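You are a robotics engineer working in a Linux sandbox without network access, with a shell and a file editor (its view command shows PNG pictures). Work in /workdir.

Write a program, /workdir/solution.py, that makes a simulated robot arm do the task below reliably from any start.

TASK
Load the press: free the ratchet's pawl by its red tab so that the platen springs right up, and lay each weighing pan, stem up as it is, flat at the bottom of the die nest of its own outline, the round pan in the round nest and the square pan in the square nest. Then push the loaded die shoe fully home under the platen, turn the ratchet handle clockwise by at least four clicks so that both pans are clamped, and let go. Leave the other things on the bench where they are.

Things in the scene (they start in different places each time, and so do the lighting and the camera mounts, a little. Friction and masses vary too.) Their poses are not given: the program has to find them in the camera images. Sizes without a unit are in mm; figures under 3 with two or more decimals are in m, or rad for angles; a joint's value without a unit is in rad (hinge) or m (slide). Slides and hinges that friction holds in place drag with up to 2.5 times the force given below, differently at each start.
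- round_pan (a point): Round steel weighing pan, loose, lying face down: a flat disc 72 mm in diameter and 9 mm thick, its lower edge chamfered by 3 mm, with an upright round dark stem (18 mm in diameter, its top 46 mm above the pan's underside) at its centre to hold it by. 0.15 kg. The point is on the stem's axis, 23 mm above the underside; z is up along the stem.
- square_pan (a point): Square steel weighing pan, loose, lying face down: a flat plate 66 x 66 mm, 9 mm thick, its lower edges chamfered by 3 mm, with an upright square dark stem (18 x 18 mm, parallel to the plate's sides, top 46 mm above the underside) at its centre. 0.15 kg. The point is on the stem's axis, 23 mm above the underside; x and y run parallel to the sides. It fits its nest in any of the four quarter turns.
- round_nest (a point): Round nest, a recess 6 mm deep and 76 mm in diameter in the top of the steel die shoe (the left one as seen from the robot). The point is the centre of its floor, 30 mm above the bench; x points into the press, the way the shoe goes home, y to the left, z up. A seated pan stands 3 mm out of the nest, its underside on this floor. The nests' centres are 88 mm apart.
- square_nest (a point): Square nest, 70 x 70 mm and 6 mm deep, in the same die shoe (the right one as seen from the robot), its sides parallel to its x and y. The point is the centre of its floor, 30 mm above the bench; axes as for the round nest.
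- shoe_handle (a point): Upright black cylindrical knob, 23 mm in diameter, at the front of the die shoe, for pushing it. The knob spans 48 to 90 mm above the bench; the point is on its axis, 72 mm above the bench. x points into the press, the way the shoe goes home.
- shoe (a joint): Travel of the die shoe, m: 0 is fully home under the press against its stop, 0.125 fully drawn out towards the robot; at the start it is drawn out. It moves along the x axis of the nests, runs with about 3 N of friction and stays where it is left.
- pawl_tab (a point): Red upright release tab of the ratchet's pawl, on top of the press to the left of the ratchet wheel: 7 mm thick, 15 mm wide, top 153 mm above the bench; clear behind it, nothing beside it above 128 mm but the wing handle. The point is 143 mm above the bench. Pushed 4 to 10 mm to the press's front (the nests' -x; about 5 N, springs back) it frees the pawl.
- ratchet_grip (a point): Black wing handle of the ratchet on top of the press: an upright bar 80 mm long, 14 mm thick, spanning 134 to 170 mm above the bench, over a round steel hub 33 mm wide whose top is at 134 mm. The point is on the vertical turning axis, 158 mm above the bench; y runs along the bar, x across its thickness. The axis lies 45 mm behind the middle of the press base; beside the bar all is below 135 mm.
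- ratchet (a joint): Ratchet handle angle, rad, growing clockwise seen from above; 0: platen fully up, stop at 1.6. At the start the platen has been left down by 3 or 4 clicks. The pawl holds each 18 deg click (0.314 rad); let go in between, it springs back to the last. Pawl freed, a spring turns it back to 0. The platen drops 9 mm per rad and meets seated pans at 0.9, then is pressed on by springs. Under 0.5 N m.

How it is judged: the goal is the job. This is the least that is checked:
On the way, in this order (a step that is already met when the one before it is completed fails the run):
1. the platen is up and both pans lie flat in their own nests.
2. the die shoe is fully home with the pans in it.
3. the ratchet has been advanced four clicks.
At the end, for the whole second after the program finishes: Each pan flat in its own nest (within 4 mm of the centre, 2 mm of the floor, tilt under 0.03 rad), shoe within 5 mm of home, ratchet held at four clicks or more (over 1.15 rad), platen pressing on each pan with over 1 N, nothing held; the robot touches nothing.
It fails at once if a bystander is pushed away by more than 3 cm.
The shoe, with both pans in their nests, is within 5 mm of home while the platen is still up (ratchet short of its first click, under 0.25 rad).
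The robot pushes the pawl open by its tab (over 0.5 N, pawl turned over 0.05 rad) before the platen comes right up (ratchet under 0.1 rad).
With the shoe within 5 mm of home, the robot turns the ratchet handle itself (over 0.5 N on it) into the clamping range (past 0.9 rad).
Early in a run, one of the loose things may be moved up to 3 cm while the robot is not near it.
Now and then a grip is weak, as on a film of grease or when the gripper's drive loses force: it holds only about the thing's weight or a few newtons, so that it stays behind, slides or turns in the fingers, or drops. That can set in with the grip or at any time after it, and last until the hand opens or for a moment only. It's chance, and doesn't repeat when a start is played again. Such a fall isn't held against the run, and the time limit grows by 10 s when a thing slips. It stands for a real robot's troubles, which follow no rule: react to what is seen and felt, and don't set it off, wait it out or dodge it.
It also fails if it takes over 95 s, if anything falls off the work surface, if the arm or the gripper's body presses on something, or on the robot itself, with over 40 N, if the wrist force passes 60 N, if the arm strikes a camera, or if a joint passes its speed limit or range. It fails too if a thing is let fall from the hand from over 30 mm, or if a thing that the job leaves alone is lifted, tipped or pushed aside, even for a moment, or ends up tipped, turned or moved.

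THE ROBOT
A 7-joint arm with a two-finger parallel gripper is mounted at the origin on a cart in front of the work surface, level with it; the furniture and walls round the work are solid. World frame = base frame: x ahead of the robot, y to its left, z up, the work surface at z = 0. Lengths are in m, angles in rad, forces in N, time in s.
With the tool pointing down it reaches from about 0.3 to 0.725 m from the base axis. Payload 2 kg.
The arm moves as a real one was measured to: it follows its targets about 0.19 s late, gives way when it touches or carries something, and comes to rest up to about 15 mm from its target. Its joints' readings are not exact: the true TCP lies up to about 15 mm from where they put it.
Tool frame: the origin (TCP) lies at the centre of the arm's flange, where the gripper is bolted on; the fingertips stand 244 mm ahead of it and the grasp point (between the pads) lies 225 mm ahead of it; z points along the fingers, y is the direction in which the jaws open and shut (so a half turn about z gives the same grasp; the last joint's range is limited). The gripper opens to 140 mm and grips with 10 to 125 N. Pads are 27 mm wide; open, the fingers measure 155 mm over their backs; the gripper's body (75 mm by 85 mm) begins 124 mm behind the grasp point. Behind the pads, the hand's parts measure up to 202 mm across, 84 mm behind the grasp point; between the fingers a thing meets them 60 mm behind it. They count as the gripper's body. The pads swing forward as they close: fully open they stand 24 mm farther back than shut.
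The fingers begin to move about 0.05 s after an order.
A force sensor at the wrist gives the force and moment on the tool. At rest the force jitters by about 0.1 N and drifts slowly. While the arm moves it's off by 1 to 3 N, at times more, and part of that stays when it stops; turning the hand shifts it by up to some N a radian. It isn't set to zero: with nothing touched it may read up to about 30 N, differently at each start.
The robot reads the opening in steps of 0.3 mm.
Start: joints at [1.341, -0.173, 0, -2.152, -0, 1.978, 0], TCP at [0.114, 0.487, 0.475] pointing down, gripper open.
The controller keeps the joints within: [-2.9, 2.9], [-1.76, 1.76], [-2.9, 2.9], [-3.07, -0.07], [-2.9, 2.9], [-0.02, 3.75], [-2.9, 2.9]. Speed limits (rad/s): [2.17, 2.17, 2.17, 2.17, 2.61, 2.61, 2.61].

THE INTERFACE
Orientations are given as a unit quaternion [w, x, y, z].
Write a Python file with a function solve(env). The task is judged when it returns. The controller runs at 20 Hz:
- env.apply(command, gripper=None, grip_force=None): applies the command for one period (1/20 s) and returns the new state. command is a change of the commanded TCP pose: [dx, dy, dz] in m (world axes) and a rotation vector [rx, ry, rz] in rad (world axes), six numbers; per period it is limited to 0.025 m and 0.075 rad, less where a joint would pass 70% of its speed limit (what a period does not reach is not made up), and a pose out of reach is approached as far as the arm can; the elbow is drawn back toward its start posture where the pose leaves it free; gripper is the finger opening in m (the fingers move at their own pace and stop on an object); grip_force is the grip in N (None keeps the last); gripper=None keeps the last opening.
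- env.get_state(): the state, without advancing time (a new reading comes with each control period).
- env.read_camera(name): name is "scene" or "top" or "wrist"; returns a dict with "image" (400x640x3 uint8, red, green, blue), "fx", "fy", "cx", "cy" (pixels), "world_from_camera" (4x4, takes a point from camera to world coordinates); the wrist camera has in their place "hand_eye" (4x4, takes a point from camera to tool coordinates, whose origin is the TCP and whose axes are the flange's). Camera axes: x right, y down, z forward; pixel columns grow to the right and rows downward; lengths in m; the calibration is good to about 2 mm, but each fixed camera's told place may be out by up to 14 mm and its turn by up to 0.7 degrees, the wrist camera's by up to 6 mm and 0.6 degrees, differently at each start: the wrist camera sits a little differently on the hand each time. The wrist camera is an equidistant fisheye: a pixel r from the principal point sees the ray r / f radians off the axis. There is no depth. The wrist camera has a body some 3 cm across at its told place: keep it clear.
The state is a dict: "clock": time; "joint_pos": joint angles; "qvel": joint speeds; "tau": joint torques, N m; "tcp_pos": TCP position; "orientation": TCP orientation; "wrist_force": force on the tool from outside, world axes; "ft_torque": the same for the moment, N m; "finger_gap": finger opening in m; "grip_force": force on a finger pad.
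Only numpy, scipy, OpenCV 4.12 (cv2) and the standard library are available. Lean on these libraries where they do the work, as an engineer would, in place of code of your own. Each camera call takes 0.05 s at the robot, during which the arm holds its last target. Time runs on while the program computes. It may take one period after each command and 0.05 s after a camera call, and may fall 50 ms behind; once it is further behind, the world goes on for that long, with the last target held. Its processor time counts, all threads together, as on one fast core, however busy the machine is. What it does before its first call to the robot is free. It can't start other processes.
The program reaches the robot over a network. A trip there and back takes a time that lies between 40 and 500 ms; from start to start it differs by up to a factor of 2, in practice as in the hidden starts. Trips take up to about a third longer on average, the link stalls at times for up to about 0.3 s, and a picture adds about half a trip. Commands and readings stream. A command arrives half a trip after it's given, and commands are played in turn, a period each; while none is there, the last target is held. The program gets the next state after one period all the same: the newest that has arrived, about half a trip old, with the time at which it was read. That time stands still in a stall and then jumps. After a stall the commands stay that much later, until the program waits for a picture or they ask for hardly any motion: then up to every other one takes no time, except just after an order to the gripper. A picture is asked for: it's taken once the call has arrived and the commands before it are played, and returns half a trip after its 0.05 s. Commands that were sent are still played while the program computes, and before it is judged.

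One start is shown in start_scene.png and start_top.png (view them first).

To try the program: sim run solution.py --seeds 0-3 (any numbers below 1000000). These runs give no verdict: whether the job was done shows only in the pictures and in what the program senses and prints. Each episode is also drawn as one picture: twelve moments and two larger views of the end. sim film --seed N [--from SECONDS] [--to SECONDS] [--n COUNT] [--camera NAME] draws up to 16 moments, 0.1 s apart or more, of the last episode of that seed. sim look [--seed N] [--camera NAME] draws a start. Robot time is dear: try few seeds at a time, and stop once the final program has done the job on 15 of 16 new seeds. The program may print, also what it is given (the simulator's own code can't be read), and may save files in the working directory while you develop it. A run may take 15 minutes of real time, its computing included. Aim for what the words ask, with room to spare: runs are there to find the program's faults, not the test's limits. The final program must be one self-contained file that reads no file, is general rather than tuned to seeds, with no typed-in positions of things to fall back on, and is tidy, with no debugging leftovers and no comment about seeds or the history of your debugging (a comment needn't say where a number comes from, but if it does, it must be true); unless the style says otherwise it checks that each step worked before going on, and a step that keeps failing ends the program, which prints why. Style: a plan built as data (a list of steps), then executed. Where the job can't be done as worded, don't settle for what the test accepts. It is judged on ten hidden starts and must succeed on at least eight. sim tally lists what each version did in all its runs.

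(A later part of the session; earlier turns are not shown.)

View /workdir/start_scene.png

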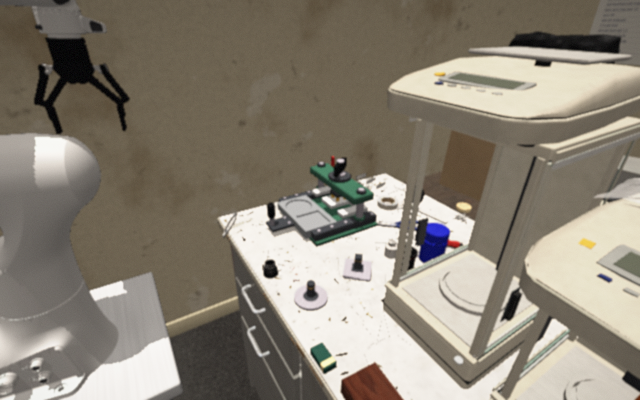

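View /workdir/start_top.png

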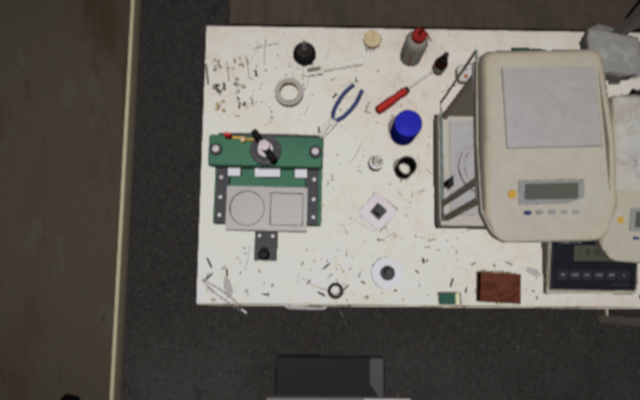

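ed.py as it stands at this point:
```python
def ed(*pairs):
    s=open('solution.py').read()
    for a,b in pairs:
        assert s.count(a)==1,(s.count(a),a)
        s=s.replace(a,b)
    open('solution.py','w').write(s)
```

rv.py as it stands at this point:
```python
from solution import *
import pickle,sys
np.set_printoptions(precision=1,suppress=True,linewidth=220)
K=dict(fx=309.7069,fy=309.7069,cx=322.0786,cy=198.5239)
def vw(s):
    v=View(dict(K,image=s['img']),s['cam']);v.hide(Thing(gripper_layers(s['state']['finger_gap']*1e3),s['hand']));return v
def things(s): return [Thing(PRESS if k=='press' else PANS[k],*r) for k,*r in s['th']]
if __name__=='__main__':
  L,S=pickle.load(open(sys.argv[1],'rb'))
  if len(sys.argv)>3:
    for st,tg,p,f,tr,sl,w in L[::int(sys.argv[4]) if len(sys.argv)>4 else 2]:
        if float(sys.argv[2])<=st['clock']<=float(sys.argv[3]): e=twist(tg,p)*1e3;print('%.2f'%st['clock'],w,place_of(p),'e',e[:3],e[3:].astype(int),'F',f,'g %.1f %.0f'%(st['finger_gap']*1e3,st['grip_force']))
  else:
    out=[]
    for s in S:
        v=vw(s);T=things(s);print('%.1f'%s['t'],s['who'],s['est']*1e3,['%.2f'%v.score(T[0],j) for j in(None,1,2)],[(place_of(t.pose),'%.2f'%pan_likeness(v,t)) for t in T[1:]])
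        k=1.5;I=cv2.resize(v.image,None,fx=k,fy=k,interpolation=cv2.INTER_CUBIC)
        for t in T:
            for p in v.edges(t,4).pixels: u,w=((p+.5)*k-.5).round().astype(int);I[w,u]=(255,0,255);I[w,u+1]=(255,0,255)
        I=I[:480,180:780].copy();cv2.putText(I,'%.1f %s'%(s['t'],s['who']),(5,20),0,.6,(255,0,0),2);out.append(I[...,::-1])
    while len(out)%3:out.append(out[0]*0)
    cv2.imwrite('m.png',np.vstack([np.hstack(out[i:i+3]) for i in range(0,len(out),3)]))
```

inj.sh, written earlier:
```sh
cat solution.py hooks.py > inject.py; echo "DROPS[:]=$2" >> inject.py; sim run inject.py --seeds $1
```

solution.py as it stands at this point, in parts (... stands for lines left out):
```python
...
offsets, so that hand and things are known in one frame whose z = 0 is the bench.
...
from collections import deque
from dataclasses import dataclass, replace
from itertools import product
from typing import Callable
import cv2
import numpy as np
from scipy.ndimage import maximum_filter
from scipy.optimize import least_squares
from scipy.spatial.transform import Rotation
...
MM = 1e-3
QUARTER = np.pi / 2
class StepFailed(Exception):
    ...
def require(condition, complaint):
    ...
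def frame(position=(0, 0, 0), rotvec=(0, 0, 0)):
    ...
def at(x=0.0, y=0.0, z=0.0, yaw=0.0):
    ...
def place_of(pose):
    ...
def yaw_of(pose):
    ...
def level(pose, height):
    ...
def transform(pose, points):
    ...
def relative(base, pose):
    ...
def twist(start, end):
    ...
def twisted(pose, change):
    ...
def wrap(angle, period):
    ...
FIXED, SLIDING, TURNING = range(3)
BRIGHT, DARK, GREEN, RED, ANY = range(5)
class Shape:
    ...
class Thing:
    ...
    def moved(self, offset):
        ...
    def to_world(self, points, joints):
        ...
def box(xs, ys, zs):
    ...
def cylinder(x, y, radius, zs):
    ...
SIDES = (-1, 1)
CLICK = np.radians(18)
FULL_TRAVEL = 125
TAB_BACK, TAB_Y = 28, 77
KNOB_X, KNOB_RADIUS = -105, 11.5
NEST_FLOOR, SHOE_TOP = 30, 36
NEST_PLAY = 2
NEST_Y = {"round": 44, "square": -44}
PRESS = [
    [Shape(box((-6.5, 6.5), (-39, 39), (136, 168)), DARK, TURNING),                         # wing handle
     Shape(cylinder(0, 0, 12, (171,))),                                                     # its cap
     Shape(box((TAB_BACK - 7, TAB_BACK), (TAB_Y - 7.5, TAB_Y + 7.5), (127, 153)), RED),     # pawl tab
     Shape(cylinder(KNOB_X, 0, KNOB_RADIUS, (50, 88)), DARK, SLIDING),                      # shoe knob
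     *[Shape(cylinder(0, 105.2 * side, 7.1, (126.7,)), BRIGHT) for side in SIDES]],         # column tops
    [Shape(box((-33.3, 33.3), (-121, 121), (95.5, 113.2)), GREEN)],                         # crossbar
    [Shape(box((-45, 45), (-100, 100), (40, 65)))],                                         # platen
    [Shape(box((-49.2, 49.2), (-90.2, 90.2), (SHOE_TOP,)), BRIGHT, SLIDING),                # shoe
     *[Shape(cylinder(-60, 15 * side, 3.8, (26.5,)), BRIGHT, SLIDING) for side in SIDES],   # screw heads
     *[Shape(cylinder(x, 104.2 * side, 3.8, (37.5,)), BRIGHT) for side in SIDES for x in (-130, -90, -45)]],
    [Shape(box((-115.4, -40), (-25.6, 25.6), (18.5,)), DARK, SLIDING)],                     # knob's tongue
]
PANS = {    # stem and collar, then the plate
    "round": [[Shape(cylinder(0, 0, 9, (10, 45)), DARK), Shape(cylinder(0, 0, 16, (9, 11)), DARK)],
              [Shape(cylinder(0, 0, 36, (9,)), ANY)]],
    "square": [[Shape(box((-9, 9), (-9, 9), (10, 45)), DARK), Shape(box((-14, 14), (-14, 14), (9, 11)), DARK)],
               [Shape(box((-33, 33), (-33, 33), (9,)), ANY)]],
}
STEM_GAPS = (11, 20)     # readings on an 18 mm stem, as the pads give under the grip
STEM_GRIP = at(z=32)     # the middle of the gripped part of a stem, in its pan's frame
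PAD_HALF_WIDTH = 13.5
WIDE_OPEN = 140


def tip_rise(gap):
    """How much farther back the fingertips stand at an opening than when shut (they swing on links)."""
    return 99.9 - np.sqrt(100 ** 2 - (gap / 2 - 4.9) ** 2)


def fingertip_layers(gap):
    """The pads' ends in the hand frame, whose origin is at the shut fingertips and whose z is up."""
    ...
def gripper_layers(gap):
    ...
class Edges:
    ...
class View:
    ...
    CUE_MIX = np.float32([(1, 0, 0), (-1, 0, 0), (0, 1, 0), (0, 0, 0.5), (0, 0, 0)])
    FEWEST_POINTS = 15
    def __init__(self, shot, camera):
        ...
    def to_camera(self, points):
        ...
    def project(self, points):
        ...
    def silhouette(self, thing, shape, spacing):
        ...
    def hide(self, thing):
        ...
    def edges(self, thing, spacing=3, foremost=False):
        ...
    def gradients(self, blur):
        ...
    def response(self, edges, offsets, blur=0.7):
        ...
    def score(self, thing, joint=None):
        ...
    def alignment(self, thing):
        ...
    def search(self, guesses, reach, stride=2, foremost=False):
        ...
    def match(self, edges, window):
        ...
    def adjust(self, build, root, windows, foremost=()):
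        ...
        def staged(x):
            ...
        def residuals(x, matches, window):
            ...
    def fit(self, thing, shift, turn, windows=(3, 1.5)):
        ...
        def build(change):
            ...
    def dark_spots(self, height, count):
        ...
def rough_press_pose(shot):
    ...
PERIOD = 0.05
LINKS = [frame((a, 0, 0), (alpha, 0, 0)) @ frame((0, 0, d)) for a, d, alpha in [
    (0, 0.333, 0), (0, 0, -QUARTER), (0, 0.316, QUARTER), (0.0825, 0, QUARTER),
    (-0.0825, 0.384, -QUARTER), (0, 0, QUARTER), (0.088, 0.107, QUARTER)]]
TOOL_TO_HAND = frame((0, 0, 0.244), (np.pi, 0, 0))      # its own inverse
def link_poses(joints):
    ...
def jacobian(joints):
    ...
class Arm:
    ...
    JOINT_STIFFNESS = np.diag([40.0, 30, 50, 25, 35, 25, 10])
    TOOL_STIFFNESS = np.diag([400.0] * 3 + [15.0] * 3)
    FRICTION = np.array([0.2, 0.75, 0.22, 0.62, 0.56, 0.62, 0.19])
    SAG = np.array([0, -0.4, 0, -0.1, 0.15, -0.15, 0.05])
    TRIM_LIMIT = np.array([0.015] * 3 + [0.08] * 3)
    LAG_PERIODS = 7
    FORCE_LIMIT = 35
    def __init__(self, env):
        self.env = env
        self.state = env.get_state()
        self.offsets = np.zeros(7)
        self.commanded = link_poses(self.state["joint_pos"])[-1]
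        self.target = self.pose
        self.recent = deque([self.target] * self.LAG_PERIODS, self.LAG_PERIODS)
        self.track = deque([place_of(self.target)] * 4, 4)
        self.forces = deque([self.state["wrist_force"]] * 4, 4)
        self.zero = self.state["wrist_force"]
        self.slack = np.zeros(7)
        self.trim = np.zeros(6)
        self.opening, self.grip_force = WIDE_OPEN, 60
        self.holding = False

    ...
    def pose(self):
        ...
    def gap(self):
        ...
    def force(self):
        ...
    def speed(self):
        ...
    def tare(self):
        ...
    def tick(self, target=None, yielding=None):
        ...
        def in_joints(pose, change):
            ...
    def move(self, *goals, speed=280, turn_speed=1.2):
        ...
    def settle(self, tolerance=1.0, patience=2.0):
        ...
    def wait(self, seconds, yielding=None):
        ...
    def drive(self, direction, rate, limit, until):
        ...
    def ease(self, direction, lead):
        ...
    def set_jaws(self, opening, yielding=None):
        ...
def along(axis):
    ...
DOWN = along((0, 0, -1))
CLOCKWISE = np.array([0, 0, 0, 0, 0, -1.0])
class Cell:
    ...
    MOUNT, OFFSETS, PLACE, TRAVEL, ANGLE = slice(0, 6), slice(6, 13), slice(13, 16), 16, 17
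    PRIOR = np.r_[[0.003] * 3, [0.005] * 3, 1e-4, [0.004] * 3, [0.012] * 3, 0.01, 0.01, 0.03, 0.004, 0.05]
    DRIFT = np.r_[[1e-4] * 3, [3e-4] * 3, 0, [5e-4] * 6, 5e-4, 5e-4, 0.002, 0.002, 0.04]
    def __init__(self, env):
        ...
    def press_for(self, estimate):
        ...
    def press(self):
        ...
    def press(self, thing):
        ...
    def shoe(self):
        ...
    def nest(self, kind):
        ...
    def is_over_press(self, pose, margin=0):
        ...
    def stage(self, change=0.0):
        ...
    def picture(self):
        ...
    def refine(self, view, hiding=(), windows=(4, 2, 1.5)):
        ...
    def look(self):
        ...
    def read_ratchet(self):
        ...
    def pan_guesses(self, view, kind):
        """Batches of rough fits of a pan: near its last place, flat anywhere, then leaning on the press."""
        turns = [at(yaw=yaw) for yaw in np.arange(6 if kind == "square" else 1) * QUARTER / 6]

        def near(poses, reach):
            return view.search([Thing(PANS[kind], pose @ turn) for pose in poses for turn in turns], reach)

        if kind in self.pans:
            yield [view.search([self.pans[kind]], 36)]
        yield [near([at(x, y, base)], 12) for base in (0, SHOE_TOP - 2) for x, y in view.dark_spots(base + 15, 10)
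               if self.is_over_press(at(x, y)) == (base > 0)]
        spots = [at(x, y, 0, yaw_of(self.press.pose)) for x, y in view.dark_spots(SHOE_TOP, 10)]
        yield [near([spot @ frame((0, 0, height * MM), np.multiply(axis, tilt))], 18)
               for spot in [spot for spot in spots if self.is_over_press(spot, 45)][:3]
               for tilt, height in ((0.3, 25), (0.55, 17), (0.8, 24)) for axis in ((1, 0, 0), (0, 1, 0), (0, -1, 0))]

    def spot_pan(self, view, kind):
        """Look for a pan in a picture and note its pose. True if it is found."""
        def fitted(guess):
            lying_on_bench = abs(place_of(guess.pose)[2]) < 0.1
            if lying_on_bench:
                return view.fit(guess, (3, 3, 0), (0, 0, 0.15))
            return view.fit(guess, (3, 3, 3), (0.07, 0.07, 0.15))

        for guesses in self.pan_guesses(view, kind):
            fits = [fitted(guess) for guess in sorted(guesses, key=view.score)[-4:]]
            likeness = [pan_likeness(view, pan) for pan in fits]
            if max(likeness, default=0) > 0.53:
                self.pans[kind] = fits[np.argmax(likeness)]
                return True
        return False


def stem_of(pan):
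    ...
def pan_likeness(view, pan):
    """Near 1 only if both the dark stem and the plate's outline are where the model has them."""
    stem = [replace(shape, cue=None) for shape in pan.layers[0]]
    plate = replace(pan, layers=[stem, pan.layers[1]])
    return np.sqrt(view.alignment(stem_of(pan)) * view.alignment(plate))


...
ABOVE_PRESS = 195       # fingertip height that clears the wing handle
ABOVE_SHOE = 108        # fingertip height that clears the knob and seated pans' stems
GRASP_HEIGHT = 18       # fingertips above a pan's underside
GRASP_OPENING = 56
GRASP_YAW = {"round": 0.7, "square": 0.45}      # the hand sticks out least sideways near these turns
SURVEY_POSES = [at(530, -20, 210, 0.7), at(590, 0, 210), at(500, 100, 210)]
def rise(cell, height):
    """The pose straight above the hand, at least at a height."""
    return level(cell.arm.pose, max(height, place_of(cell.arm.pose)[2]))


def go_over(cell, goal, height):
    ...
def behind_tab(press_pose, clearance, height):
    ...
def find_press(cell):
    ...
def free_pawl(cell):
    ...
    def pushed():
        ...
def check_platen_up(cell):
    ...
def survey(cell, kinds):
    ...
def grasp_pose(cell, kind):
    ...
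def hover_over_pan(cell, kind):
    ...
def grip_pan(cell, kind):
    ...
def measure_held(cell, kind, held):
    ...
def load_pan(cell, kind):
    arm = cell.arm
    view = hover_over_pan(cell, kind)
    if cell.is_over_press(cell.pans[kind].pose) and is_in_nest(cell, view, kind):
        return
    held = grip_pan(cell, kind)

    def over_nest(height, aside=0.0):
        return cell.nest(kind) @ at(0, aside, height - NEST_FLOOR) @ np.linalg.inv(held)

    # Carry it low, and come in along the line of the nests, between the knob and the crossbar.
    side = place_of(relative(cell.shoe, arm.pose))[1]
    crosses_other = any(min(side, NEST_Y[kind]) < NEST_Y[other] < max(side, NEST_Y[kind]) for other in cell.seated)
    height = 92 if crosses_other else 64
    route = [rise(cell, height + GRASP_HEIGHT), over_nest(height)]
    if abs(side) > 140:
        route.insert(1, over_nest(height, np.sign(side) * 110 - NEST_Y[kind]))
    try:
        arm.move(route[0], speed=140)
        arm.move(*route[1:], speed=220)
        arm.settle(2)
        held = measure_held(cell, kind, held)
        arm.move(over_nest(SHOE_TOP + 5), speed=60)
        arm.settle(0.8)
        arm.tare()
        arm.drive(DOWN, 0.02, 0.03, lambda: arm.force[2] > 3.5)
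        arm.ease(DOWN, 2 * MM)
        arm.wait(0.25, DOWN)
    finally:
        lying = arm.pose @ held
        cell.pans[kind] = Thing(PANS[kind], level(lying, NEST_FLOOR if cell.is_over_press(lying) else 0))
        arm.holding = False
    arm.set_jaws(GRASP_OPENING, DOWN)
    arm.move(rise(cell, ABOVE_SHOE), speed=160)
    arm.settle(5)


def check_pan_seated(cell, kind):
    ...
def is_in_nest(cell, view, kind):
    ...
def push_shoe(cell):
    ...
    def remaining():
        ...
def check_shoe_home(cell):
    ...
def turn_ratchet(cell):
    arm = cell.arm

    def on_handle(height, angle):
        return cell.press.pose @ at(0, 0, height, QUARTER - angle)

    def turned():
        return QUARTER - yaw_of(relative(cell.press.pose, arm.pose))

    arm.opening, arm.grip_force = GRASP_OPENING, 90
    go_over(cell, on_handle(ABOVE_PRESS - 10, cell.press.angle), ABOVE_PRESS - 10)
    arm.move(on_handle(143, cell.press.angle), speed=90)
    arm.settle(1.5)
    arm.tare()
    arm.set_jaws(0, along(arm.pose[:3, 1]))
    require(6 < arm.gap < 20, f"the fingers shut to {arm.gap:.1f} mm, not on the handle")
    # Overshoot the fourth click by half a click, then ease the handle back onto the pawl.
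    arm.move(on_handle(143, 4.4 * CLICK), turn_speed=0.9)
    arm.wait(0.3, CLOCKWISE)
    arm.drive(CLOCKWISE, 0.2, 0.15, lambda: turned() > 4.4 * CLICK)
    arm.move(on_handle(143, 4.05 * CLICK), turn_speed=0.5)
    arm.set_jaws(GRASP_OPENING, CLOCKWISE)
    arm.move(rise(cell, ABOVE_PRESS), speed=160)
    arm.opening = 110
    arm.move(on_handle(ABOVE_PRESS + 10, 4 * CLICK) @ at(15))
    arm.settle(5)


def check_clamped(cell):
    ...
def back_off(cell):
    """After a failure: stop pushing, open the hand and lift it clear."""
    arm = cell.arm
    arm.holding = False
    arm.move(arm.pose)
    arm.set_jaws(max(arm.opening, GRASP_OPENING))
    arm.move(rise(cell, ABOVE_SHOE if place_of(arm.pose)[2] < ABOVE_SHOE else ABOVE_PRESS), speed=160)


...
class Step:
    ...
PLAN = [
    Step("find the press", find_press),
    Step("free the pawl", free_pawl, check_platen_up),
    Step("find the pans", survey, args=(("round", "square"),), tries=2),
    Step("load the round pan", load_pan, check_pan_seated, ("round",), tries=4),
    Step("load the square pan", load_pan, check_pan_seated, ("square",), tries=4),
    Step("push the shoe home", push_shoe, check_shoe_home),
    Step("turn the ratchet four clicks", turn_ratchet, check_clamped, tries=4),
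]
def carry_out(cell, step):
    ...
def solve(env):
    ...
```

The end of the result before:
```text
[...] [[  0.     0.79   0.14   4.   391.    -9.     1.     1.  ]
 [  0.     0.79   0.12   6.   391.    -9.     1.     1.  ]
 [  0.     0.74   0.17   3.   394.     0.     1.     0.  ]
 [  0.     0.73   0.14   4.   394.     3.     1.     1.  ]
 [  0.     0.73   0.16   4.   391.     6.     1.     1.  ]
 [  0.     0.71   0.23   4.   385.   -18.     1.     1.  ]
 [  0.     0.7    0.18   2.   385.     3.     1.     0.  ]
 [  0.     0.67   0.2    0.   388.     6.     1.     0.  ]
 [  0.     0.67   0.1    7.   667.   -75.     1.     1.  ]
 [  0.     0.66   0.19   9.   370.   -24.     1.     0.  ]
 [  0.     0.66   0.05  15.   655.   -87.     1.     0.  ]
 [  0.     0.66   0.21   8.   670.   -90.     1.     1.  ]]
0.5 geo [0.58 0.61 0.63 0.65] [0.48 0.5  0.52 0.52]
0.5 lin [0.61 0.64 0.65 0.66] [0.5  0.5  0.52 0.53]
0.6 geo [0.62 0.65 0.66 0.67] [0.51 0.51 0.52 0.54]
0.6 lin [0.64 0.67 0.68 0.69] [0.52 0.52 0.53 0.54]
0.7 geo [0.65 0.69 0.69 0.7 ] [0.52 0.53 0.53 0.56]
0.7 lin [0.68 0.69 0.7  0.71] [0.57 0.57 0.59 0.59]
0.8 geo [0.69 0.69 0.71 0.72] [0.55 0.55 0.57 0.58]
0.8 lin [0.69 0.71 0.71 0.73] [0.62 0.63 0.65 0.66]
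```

```bash
cd /workdir; python3 - <<'E'
from ed import ed
ed(("np.sqrt(view.alignment(stem_of(pan)) * view.alignment(plate))","view.alignment(stem_of(pan)) ** 0.7 * view.alignment(plate) ** 0.3"),
("> 0.53:","> 0.59:"),("base + 15, 10)","base + 15, 20)"),("dark_spots(SHOE_TOP, 10)","dark_spots(SHOE_TOP, 20)"),
("            fits = [fitted(guess) for guess in sorted(guesses, key=view.score)[-4:]]\n","            guesses.sort(key=lambda guess: pan_likeness(view, guess))\n            fits = [fitted(guess) for guess in guesses[-4:]]\n"))
E
sed -i 's/s._n=3/s._n=5/' hooks.py
sh inj.sh 7 "[(0,-135),(1,-128)]"; sh inj.sh 8 "[(0,-112),(1,-140)]"
```

```text
seed 7: ran (52.66 s, 5.41 s of it while the program computed)
  peaks (forces smoothed over 0.04 s; joint_speed as a share of its limit): {'wrist_N': 14.53, 'joint_speed': 0.5}
  printed:
      4.2 s  find the press: done
     12.8 s  free the pawl: done
     15.4 s  find the pans: done
       INJECT drop (0, -135)
     23.0 s  load the round pan, try 1: the pan slipped out of the fingers
       not spotted round
       not spotted round
       not spotted round
       not spotted round
     32.5 s  load the round pan, try 2: no upright round pan can be seen
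       not spotted round
       not spotted round
       not spotted round
       not spotted round
     41.8 s  load the round pan, try 3: no upright round pan can be seen
       not spotted round
       not spotted round
       not spotted round
       not spotted round
     51.1 s  load the round pan, try 4: no upright round pan can be seen
    Giving up: could not load the round pan in 4 tries.
    d/r377600.pkl
seed 7 drawn, picture: /workdir/pics/film_12_7.png
1 run
seed 8: ran (80.86 s, 3.24 s of it while the program computed)
  peaks (forces smoothed over 0.04 s; joint_speed as a share of its limit): {'wrist_N': 19.84, 'joint_speed': 0.46}
  printed:
      4.4 s  find the press: done
     12.3 s  free the pawl: done
     15.0 s  find the pans: done
       INJECT drop (0, -112)
     23.1 s  load the round pan, try 1: the pan slipped out of the fingers
       seated round [4.2 9.2] 0.0 deg score 0.12
       held [ -1.3   0.  -17.9] [ -1.   -0.4 -18. ] [-0.   4.5  0. ] gap 14.9 grip 60
       release [1.7 0.1 0.6] [ 0.1 -0.5 -0. ] [-1.4 -0.5  4.2]
       seated round [1. 0.] -0.0 deg score 1.00
     40.0 s  load the round pan: done
       INJECT drop (1, -140)
     48.4 s  load the square pan, try 1: the pan slipped out of the fingers
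       seated square [  0.6 -12.1] 1.6 deg score 0.88
       held [ -2.1   0.  -19.9] [  0.8   0.8 -14.2] [-0.  -0.9  0.1] gap 15.8 grip 58
       release [1.6 0.1 0.8] [ 0.  -0.2  0. ] [-1.1 -0.   3.7]
       seated square [1.4 1.7] 0.1 deg score 1.00
     61.0 s  load the square pan: done
     70.6 s  push the shoe home: done
     79.2 s  turn the ratchet four clicks: done
    The press is loaded and clamped.
    d/r6963745.pkl
seed 8 drawn, picture: /workdir/pics/film_13_8.png
1 run
```

```bash
cd /workdir; python3 - <<'E'
from rv import *
L,S=pickle.load(open('d/r377600.pkl','rb'))
o=[cv2.resize(s['img'][40:300,170:470],None,fx=3,fy=3,interpolation=cv2.INTER_CUBIC) for s in S[5:9]]
cv2.imwrite('m.png',np.vstack([np.hstack(o[:2]),np.hstack(o[2:])])[...,::-1])
E
```

View /workdir/m.png

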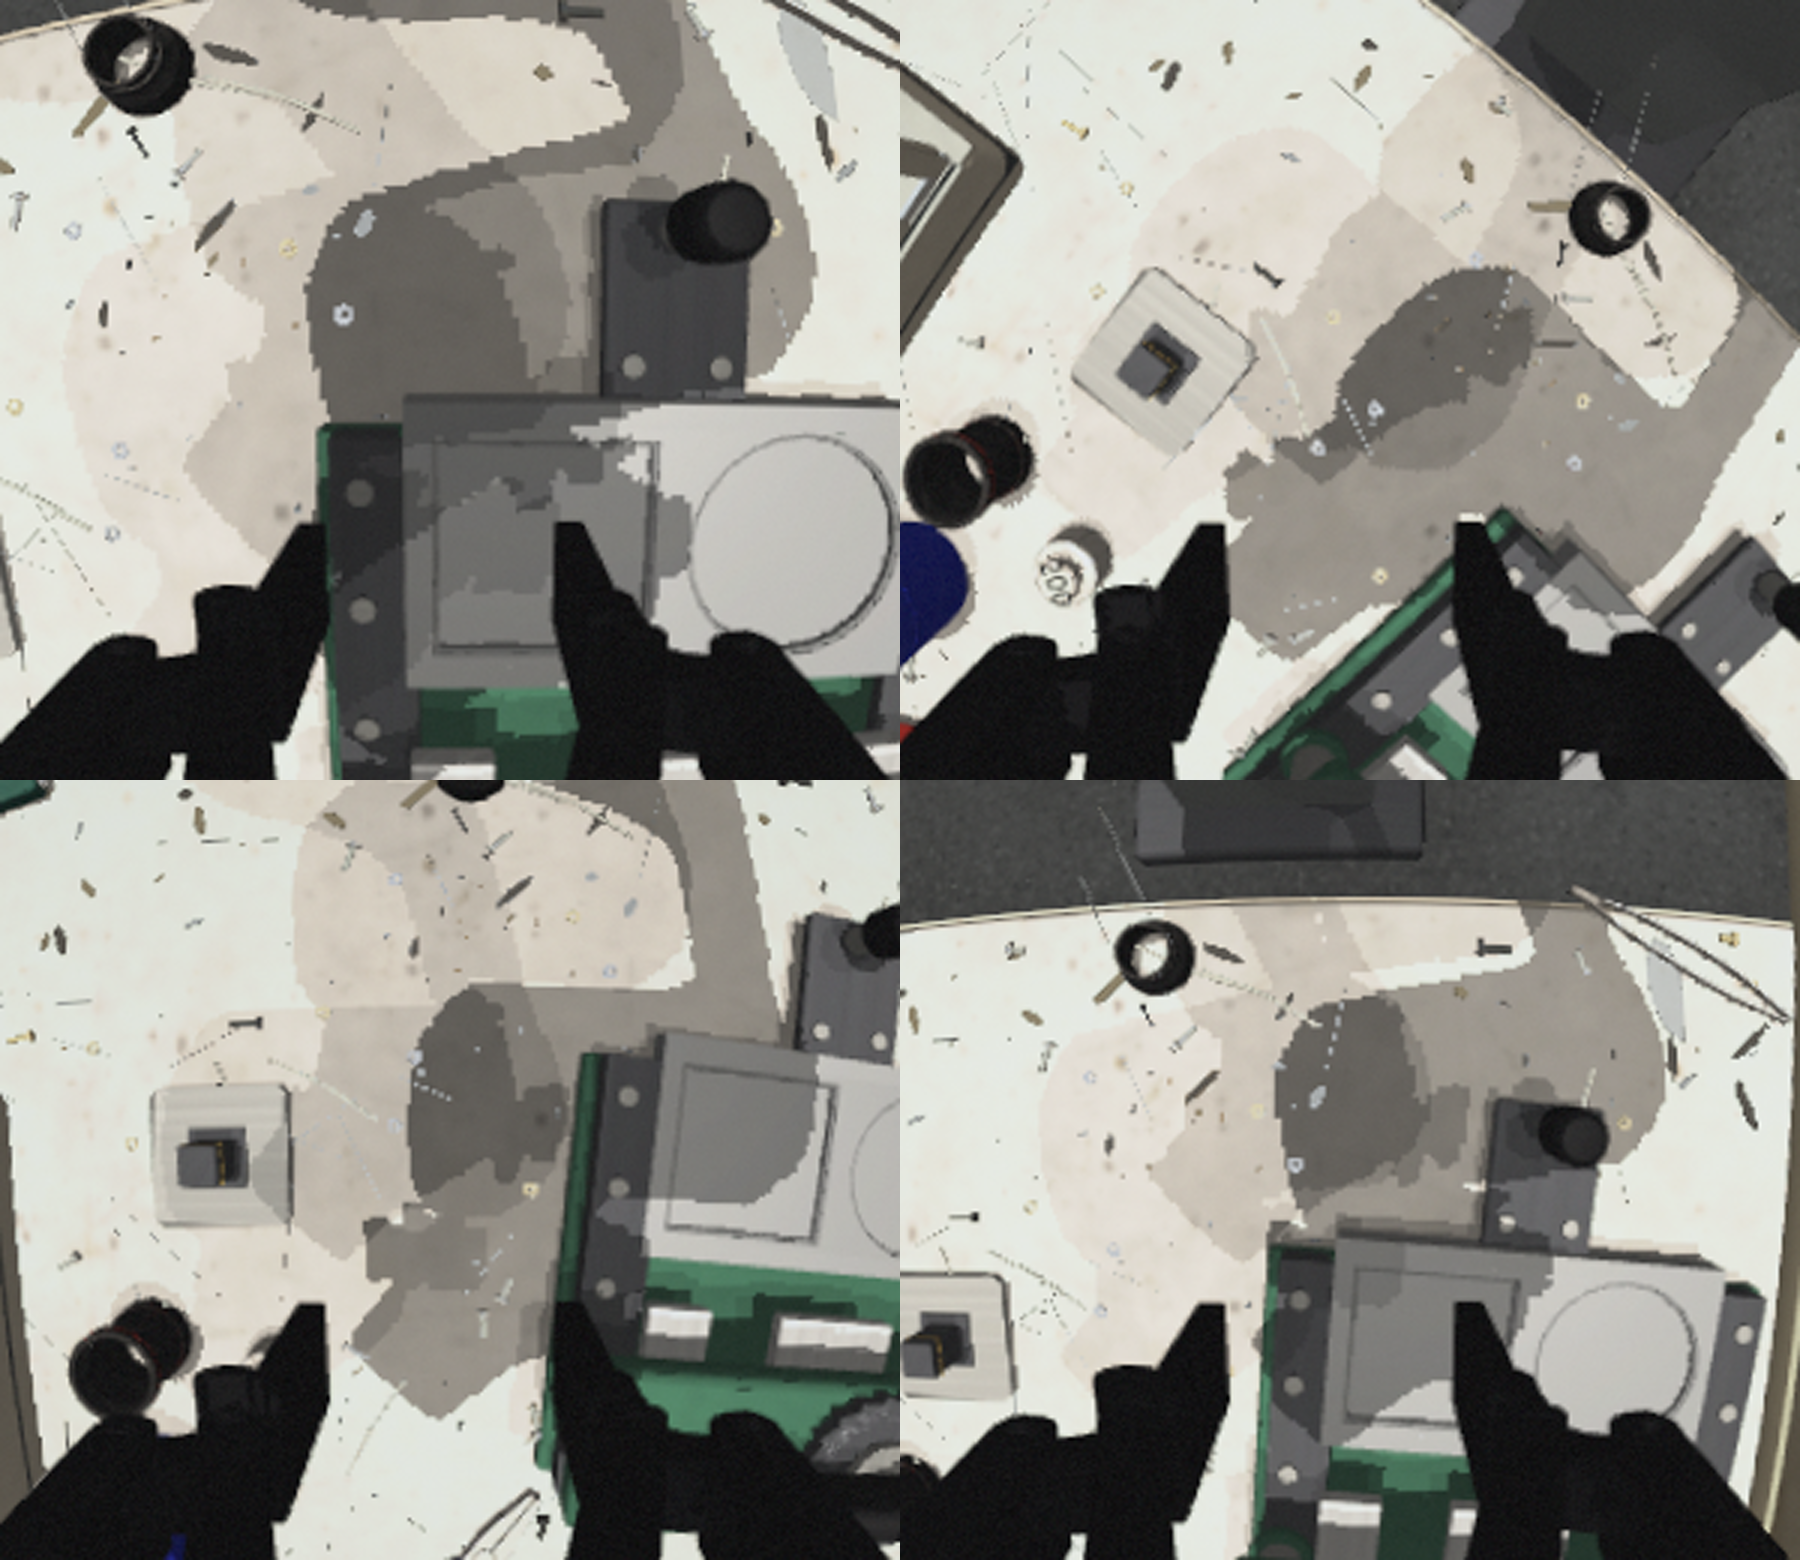

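```bash
cd /workdir; sim film --seed 7 --from 22.5 --to 25.5 --n 16 --camera scene
```

```text
picture: /workdir/pics/part_0_7.png
```

View /workdir/pics/part_0_7.png

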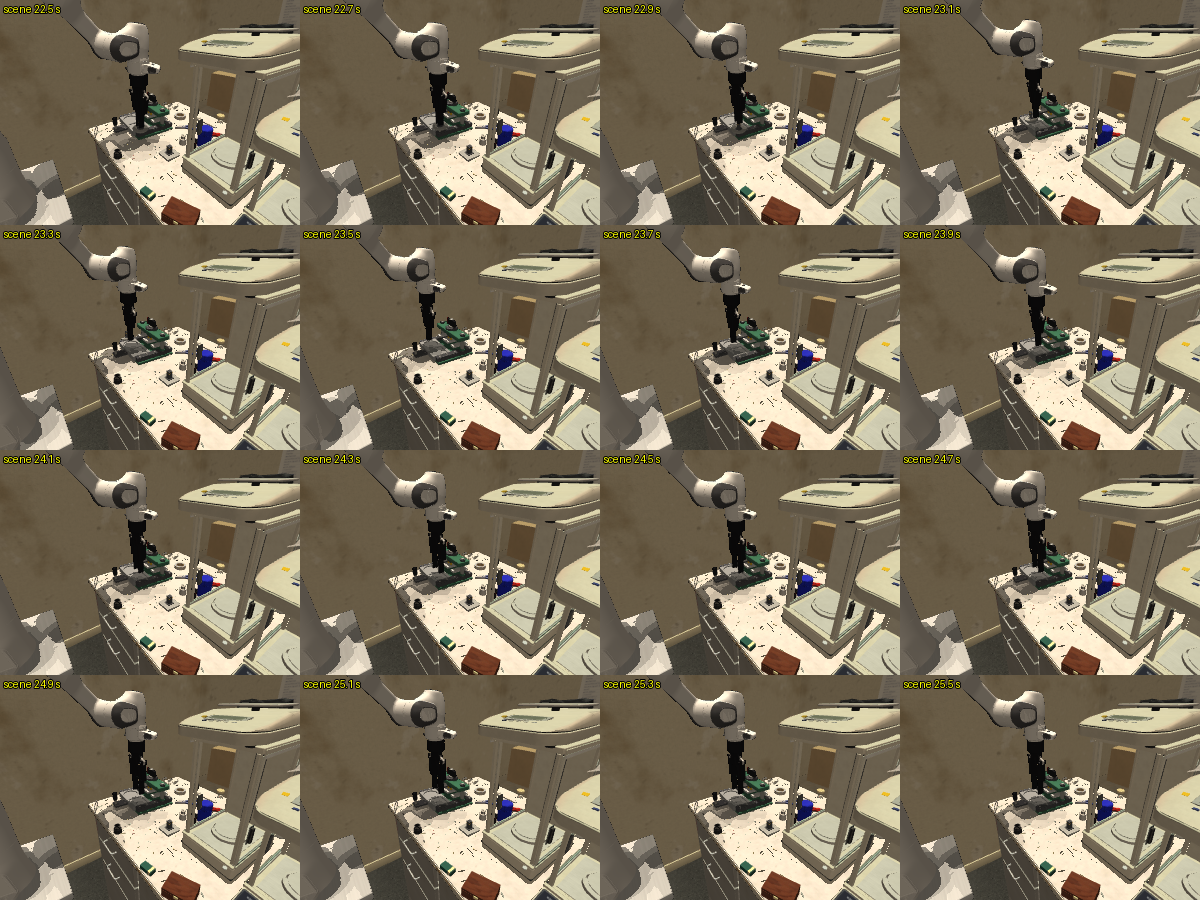

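```bash
cd /workdir; sim film --seed 7 --from 22.7 --to 24.2 --n 16 --camera wrist; python3 rv.py d/r377600.pkl 22.5 24.5 2
```

View /workdir/pics/part_1_7.png

```text
picture: /workdir/pics/part_1_7.png
22.51 move.tick2 [520.6  48.8  81.5] e [-16.6 -33.2  -0.4] [  6  -1 102] F [-0.  -1.5 -0.7] g 14.9 60
22.61 move.tick2 [527.2  60.2  81.7] e [-11.4 -37.5  -0.2] [ 7 -1 56] F [-0.2 -1.3 -0.4] g 14.9 60
22.71 move.tick2 [531.7  69.6  81.2] e [ -8.6 -48.4  -0.7] [ 7  0 28] F [ 0.4 -0.7 -0.5] g 14.9 60
22.81 move.tick2 [534.3  77.8  80.7] e [ -7.8 -62.1  -1.2] [ 8  0 14] F [ 0.4 -0.6 -0.5] g 20.9 0
22.91 move.tick2 [536.3  88.1  81.3] e [ -7.7 -73.7  -0.6] [7 0 7] F [-0.4 -0.8  0.4] g 20.9 0
23.01 move.tick2 [540.2 102.   85.1] e [ -5.6 -81.1   3.3] [ 3 -5  5] F [-0.9 -2.   1. ] g 5.1 0
23.11 move.tick2 [543.3 122.3  91. ] e [ -2.4 -59.5   9.1] [ 5 -9  3] F [-0.5 -2.4  1.3] g 0.0 0
23.21 move.tick2 [542.1 147.1  89.7] e [ -3.  -26.3   7.4] [ 7 -5  4] F [-0.2 -0.6  1.4] g 0.0 0
23.31 move.tick2 [541.1 170.8  86.5] e [-2.8 16.1  3.5] [7 0 5] F [-0.7  0.5  1. ] g 0.0 0
23.41 move.tick2 [540.3 184.8  83.5] e [-1.9 54.3 -0.5] [ 7  3 10] F [-0.8  1.2  0.2] g 0.0 0
23.50 move.tick2 [539.6 184.6  82.2] e [-1.3 72.7 -2.5] [6 7 8] F [-0.8  1.8 -0.4] g 0.0 0
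23.60 move.tick2 [542.1 172.9  81.8] e [ 1.7 69.4 -3.3] [2 8 0] F [-1.   1.5  0.6] g 0.0 0
23.71 move.tick2 [544.7 148.5  81.4] e [ 4.5 46.5 -3.7] [-2  8 -2] F [-0.6  0.4  1.6] g 0.0 0
23.80 set_jaws.tick2 [545.8 125.1  81.7] e [ 5.5 23.  -3.5] [-3  8 -5] F [-0.1 -0.7  0.3] g 0.0 0
23.91 set_jaws.tick2 [545.2 104.1  82.6] e [ 4.9  2.1 -2.5] [-3  8 -8] F [-0.1 -1.6 -0.7] g 0.0 0
24.01 set_jaws.tick2 [543.7  96.2  83.8] e [ 3.5 -5.9 -1.4] [-3  7 -9] F [-0.5 -2.2 -0.3] g 16.1 0
24.10 set_jaws.tick2 [542.4  96.   84.6] e [ 2.2 -6.1 -0.6] [-3  6 -7] F [-0.7 -1.7  0.2] g 38.9 0
24.20 set_jaws.tick2 [541.5  97.3  85. ] e [ 1.3 -4.7 -0.2] [-3  4 -4] F [-0.5 -0.9  0.6] g 55.9 0
24.31 move.tick2 [540.9  98.6  85.1] e [ 0.6 -3.  -2.2] [-2  3 -2] F [-0.3 -0.5  1. ] g 55.9 0
24.41 move.tick2 [540.6  99.2  85. ] e [ -0.3  -0.5 -11.6] [-1  1  1] F [-0.4 -0.5  0.8] g 55.9 0
```

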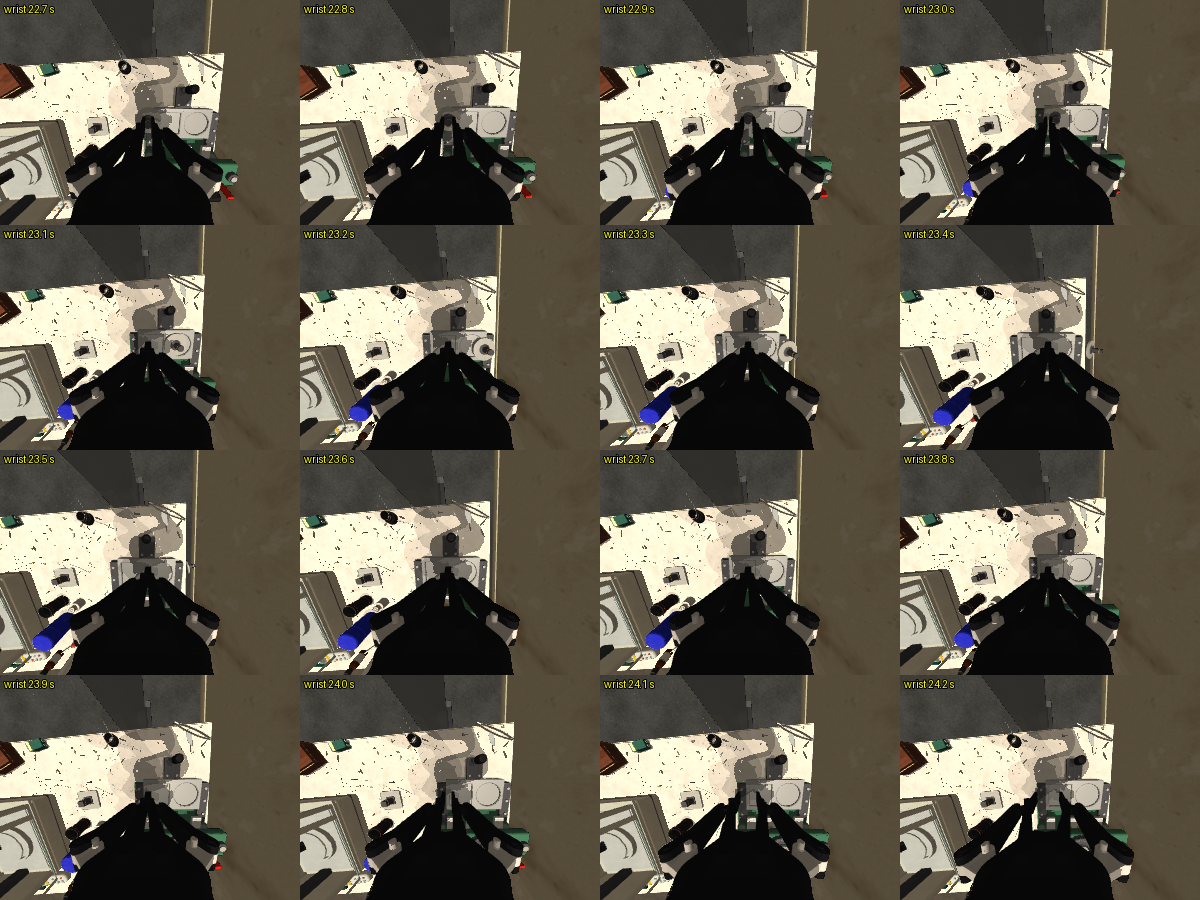

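```bash
cd /workdir; python3 - <<'E'
from ed import ed
ed(("WIDE_OPEN, 60\n","WIDE_OPEN, PAN_GRIP\n"),
("WIDE_OPEN = 140\n","WIDE_OPEN = 140\nPAN_GRIP = 25            # N; a hard grip would shoot a slipping stem out of the pads\nHANDLE_GRIP = 90         # N\n"),
("GRASP_OPENING, 90\n","GRASP_OPENING, HANDLE_GRIP\n"),
("STEM_GAPS = (11, 20)","STEM_GAPS = (12, 21)"),
("92 if crosses_other else 64","95 if crosses_other else 76"),
("    # Carry it low, and come in along the line of the nests, between the knob and the crossbar.\n",
 "    # Come in along the line of the nests, between the knob and the crossbar, and just so high\n    # that the fingers would pass over the pan if it dropped onto the shoe.\n"),
("level(cell.arm.pose, max(height, place_of(cell.arm.pose)[2]))","level(cell.arm.target, max(height, place_of(cell.arm.target)[2]))"),
("straight above the hand,","straight above the hand's target,"),
("    arm.move(arm.pose)\n","    if np.linalg.norm(arm.force) > 8:\n        arm.move(arm.pose)\n"),
("arm.move(over_nest(SHOE_TOP + 5), speed=60)\n        arm.settle(0.8)","arm.move(over_nest(SHOE_TOP + 5), speed=70)\n        arm.settle(1.1, patience=1.5)"),
("        arm.move(*route[1:], speed=220)\n        arm.settle(2)","        arm.move(*route[1:], speed=200)\n        arm.settle(4)"),
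)
E
sh inj.sh 7 "[(0,-135),(1,-146)]"; sh inj.sh 9 "[(0,-144),(1,-135)]"
```

```text
seed 7: ran (69.39 s, 4.79 s of it while the program computed)
  peaks (forces smoothed over 0.04 s; joint_speed as a share of its limit): {'wrist_N': 4.98, 'joint_speed': 0.51}
  printed:
      4.2 s  find the press: done
     13.5 s  free the pawl: done
     16.2 s  find the pans: done
       INJECT drop (0, -135)
     23.9 s  load the round pan, try 1: the pan slipped out of the fingers
       held [  0.8   0.  -17.8] [  1.6   0.  -18.8] [ 0.  -0.2 -0. ] gap 16.7 grip 21
       release [ 3.9  0.3 -2.3] [ 0.1 -0.6  0.1] [ 0.5 -0.2  2.8]
       seated round [ 5.8 -0.8] 0.0 deg score 0.89
     40.4 s  load the round pan, try 2: the round pan does not lie within the rim of its nest
       seated round [ 5.6 -0.8] -0.0 deg score 0.93
       held [ -4.2   0.  -18.6] [ -4.1  -0.3 -17.7] [-0.   6.9  0. ] gap 16.4 grip 26
       release [3.2 1.4 5.6] [ 0.3 -0.5 -0. ] [-0.6 -0.1  3. ]
       seated round [ 1.8 -6.7] -0.0 deg score 0.44
     53.3 s  load the round pan, try 3: the round pan does not lie within the rim of its nest
       seated round [11.2 -3.1] 0.0 deg score 0.39
       held [  0.6   0.  -17.4] [  0.5  -0.2 -18.1] [-0.  -0.7  0. ] gap 16.4 grip 26
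       release [ 2.8  1.2 -2.5] [ 0.2 -0.4  0.1] [-0.  -0.6  2. ]
       seated round [4.2 5.6] 0.0 deg score 0.87
     67.8 s  load the round pan, try 4: the round pan does not lie within the rim of its nest
    Giving up: could not load the round pan in 4 tries.
    d/r4742943.pkl
seed 7 drawn, picture: /workdir/pics/film_14_7.png
1 run
seed 9: ran (78.0 s, 8.15 s of it while the program computed)
  peaks (forces smoothed over 0.04 s; joint_speed as a share of its limit): {'wrist_N': 4.86, 'joint_speed': 0.48}
  printed:
      3.8 s  find the press: done
     12.4 s  free the pawl: done
     15.0 s  find the pans: done
       INJECT drop (0, -144)
     22.0 s  load the round pan, try 1: the pan slipped out of the fingers
       held [  0.5   0.  -17.8] [  1.5   0.1 -17.1] [ 0.  -0.9 -0. ] gap 16.4 grip 26
       release [ 1.2 -0.7  0.9] [-0.1 -0.2  0.1] [-0.6  0.   2.4]
       seated round [ 0.7 -0.7] 0.0 deg score 1.00
     38.5 s  load the round pan: done
       INJECT drop (1, -135)
     46.4 s  load the square pan, try 1: the pan slipped out of the fingers
       not spotted square
       not spotted square
       not spotted square
       not spotted square
     56.0 s  load the square pan, try 2: no upright square pan can be seen
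       not spotted square
       not spotted square
       not spotted square
       not spotted square
     65.9 s  load the square pan, try 3: no upright square pan can be seen
       not spotted square
       not spotted square
       not spotted square
       not spotted square
     75.9 s  load the square pan, try 4: no upright square pan can be seen
    Giving up: could not load the square pan in 4 tries.
    d/r345310.pkl
seed 9 drawn, picture: /workdir/pics/film_15_9.png
1 run
```

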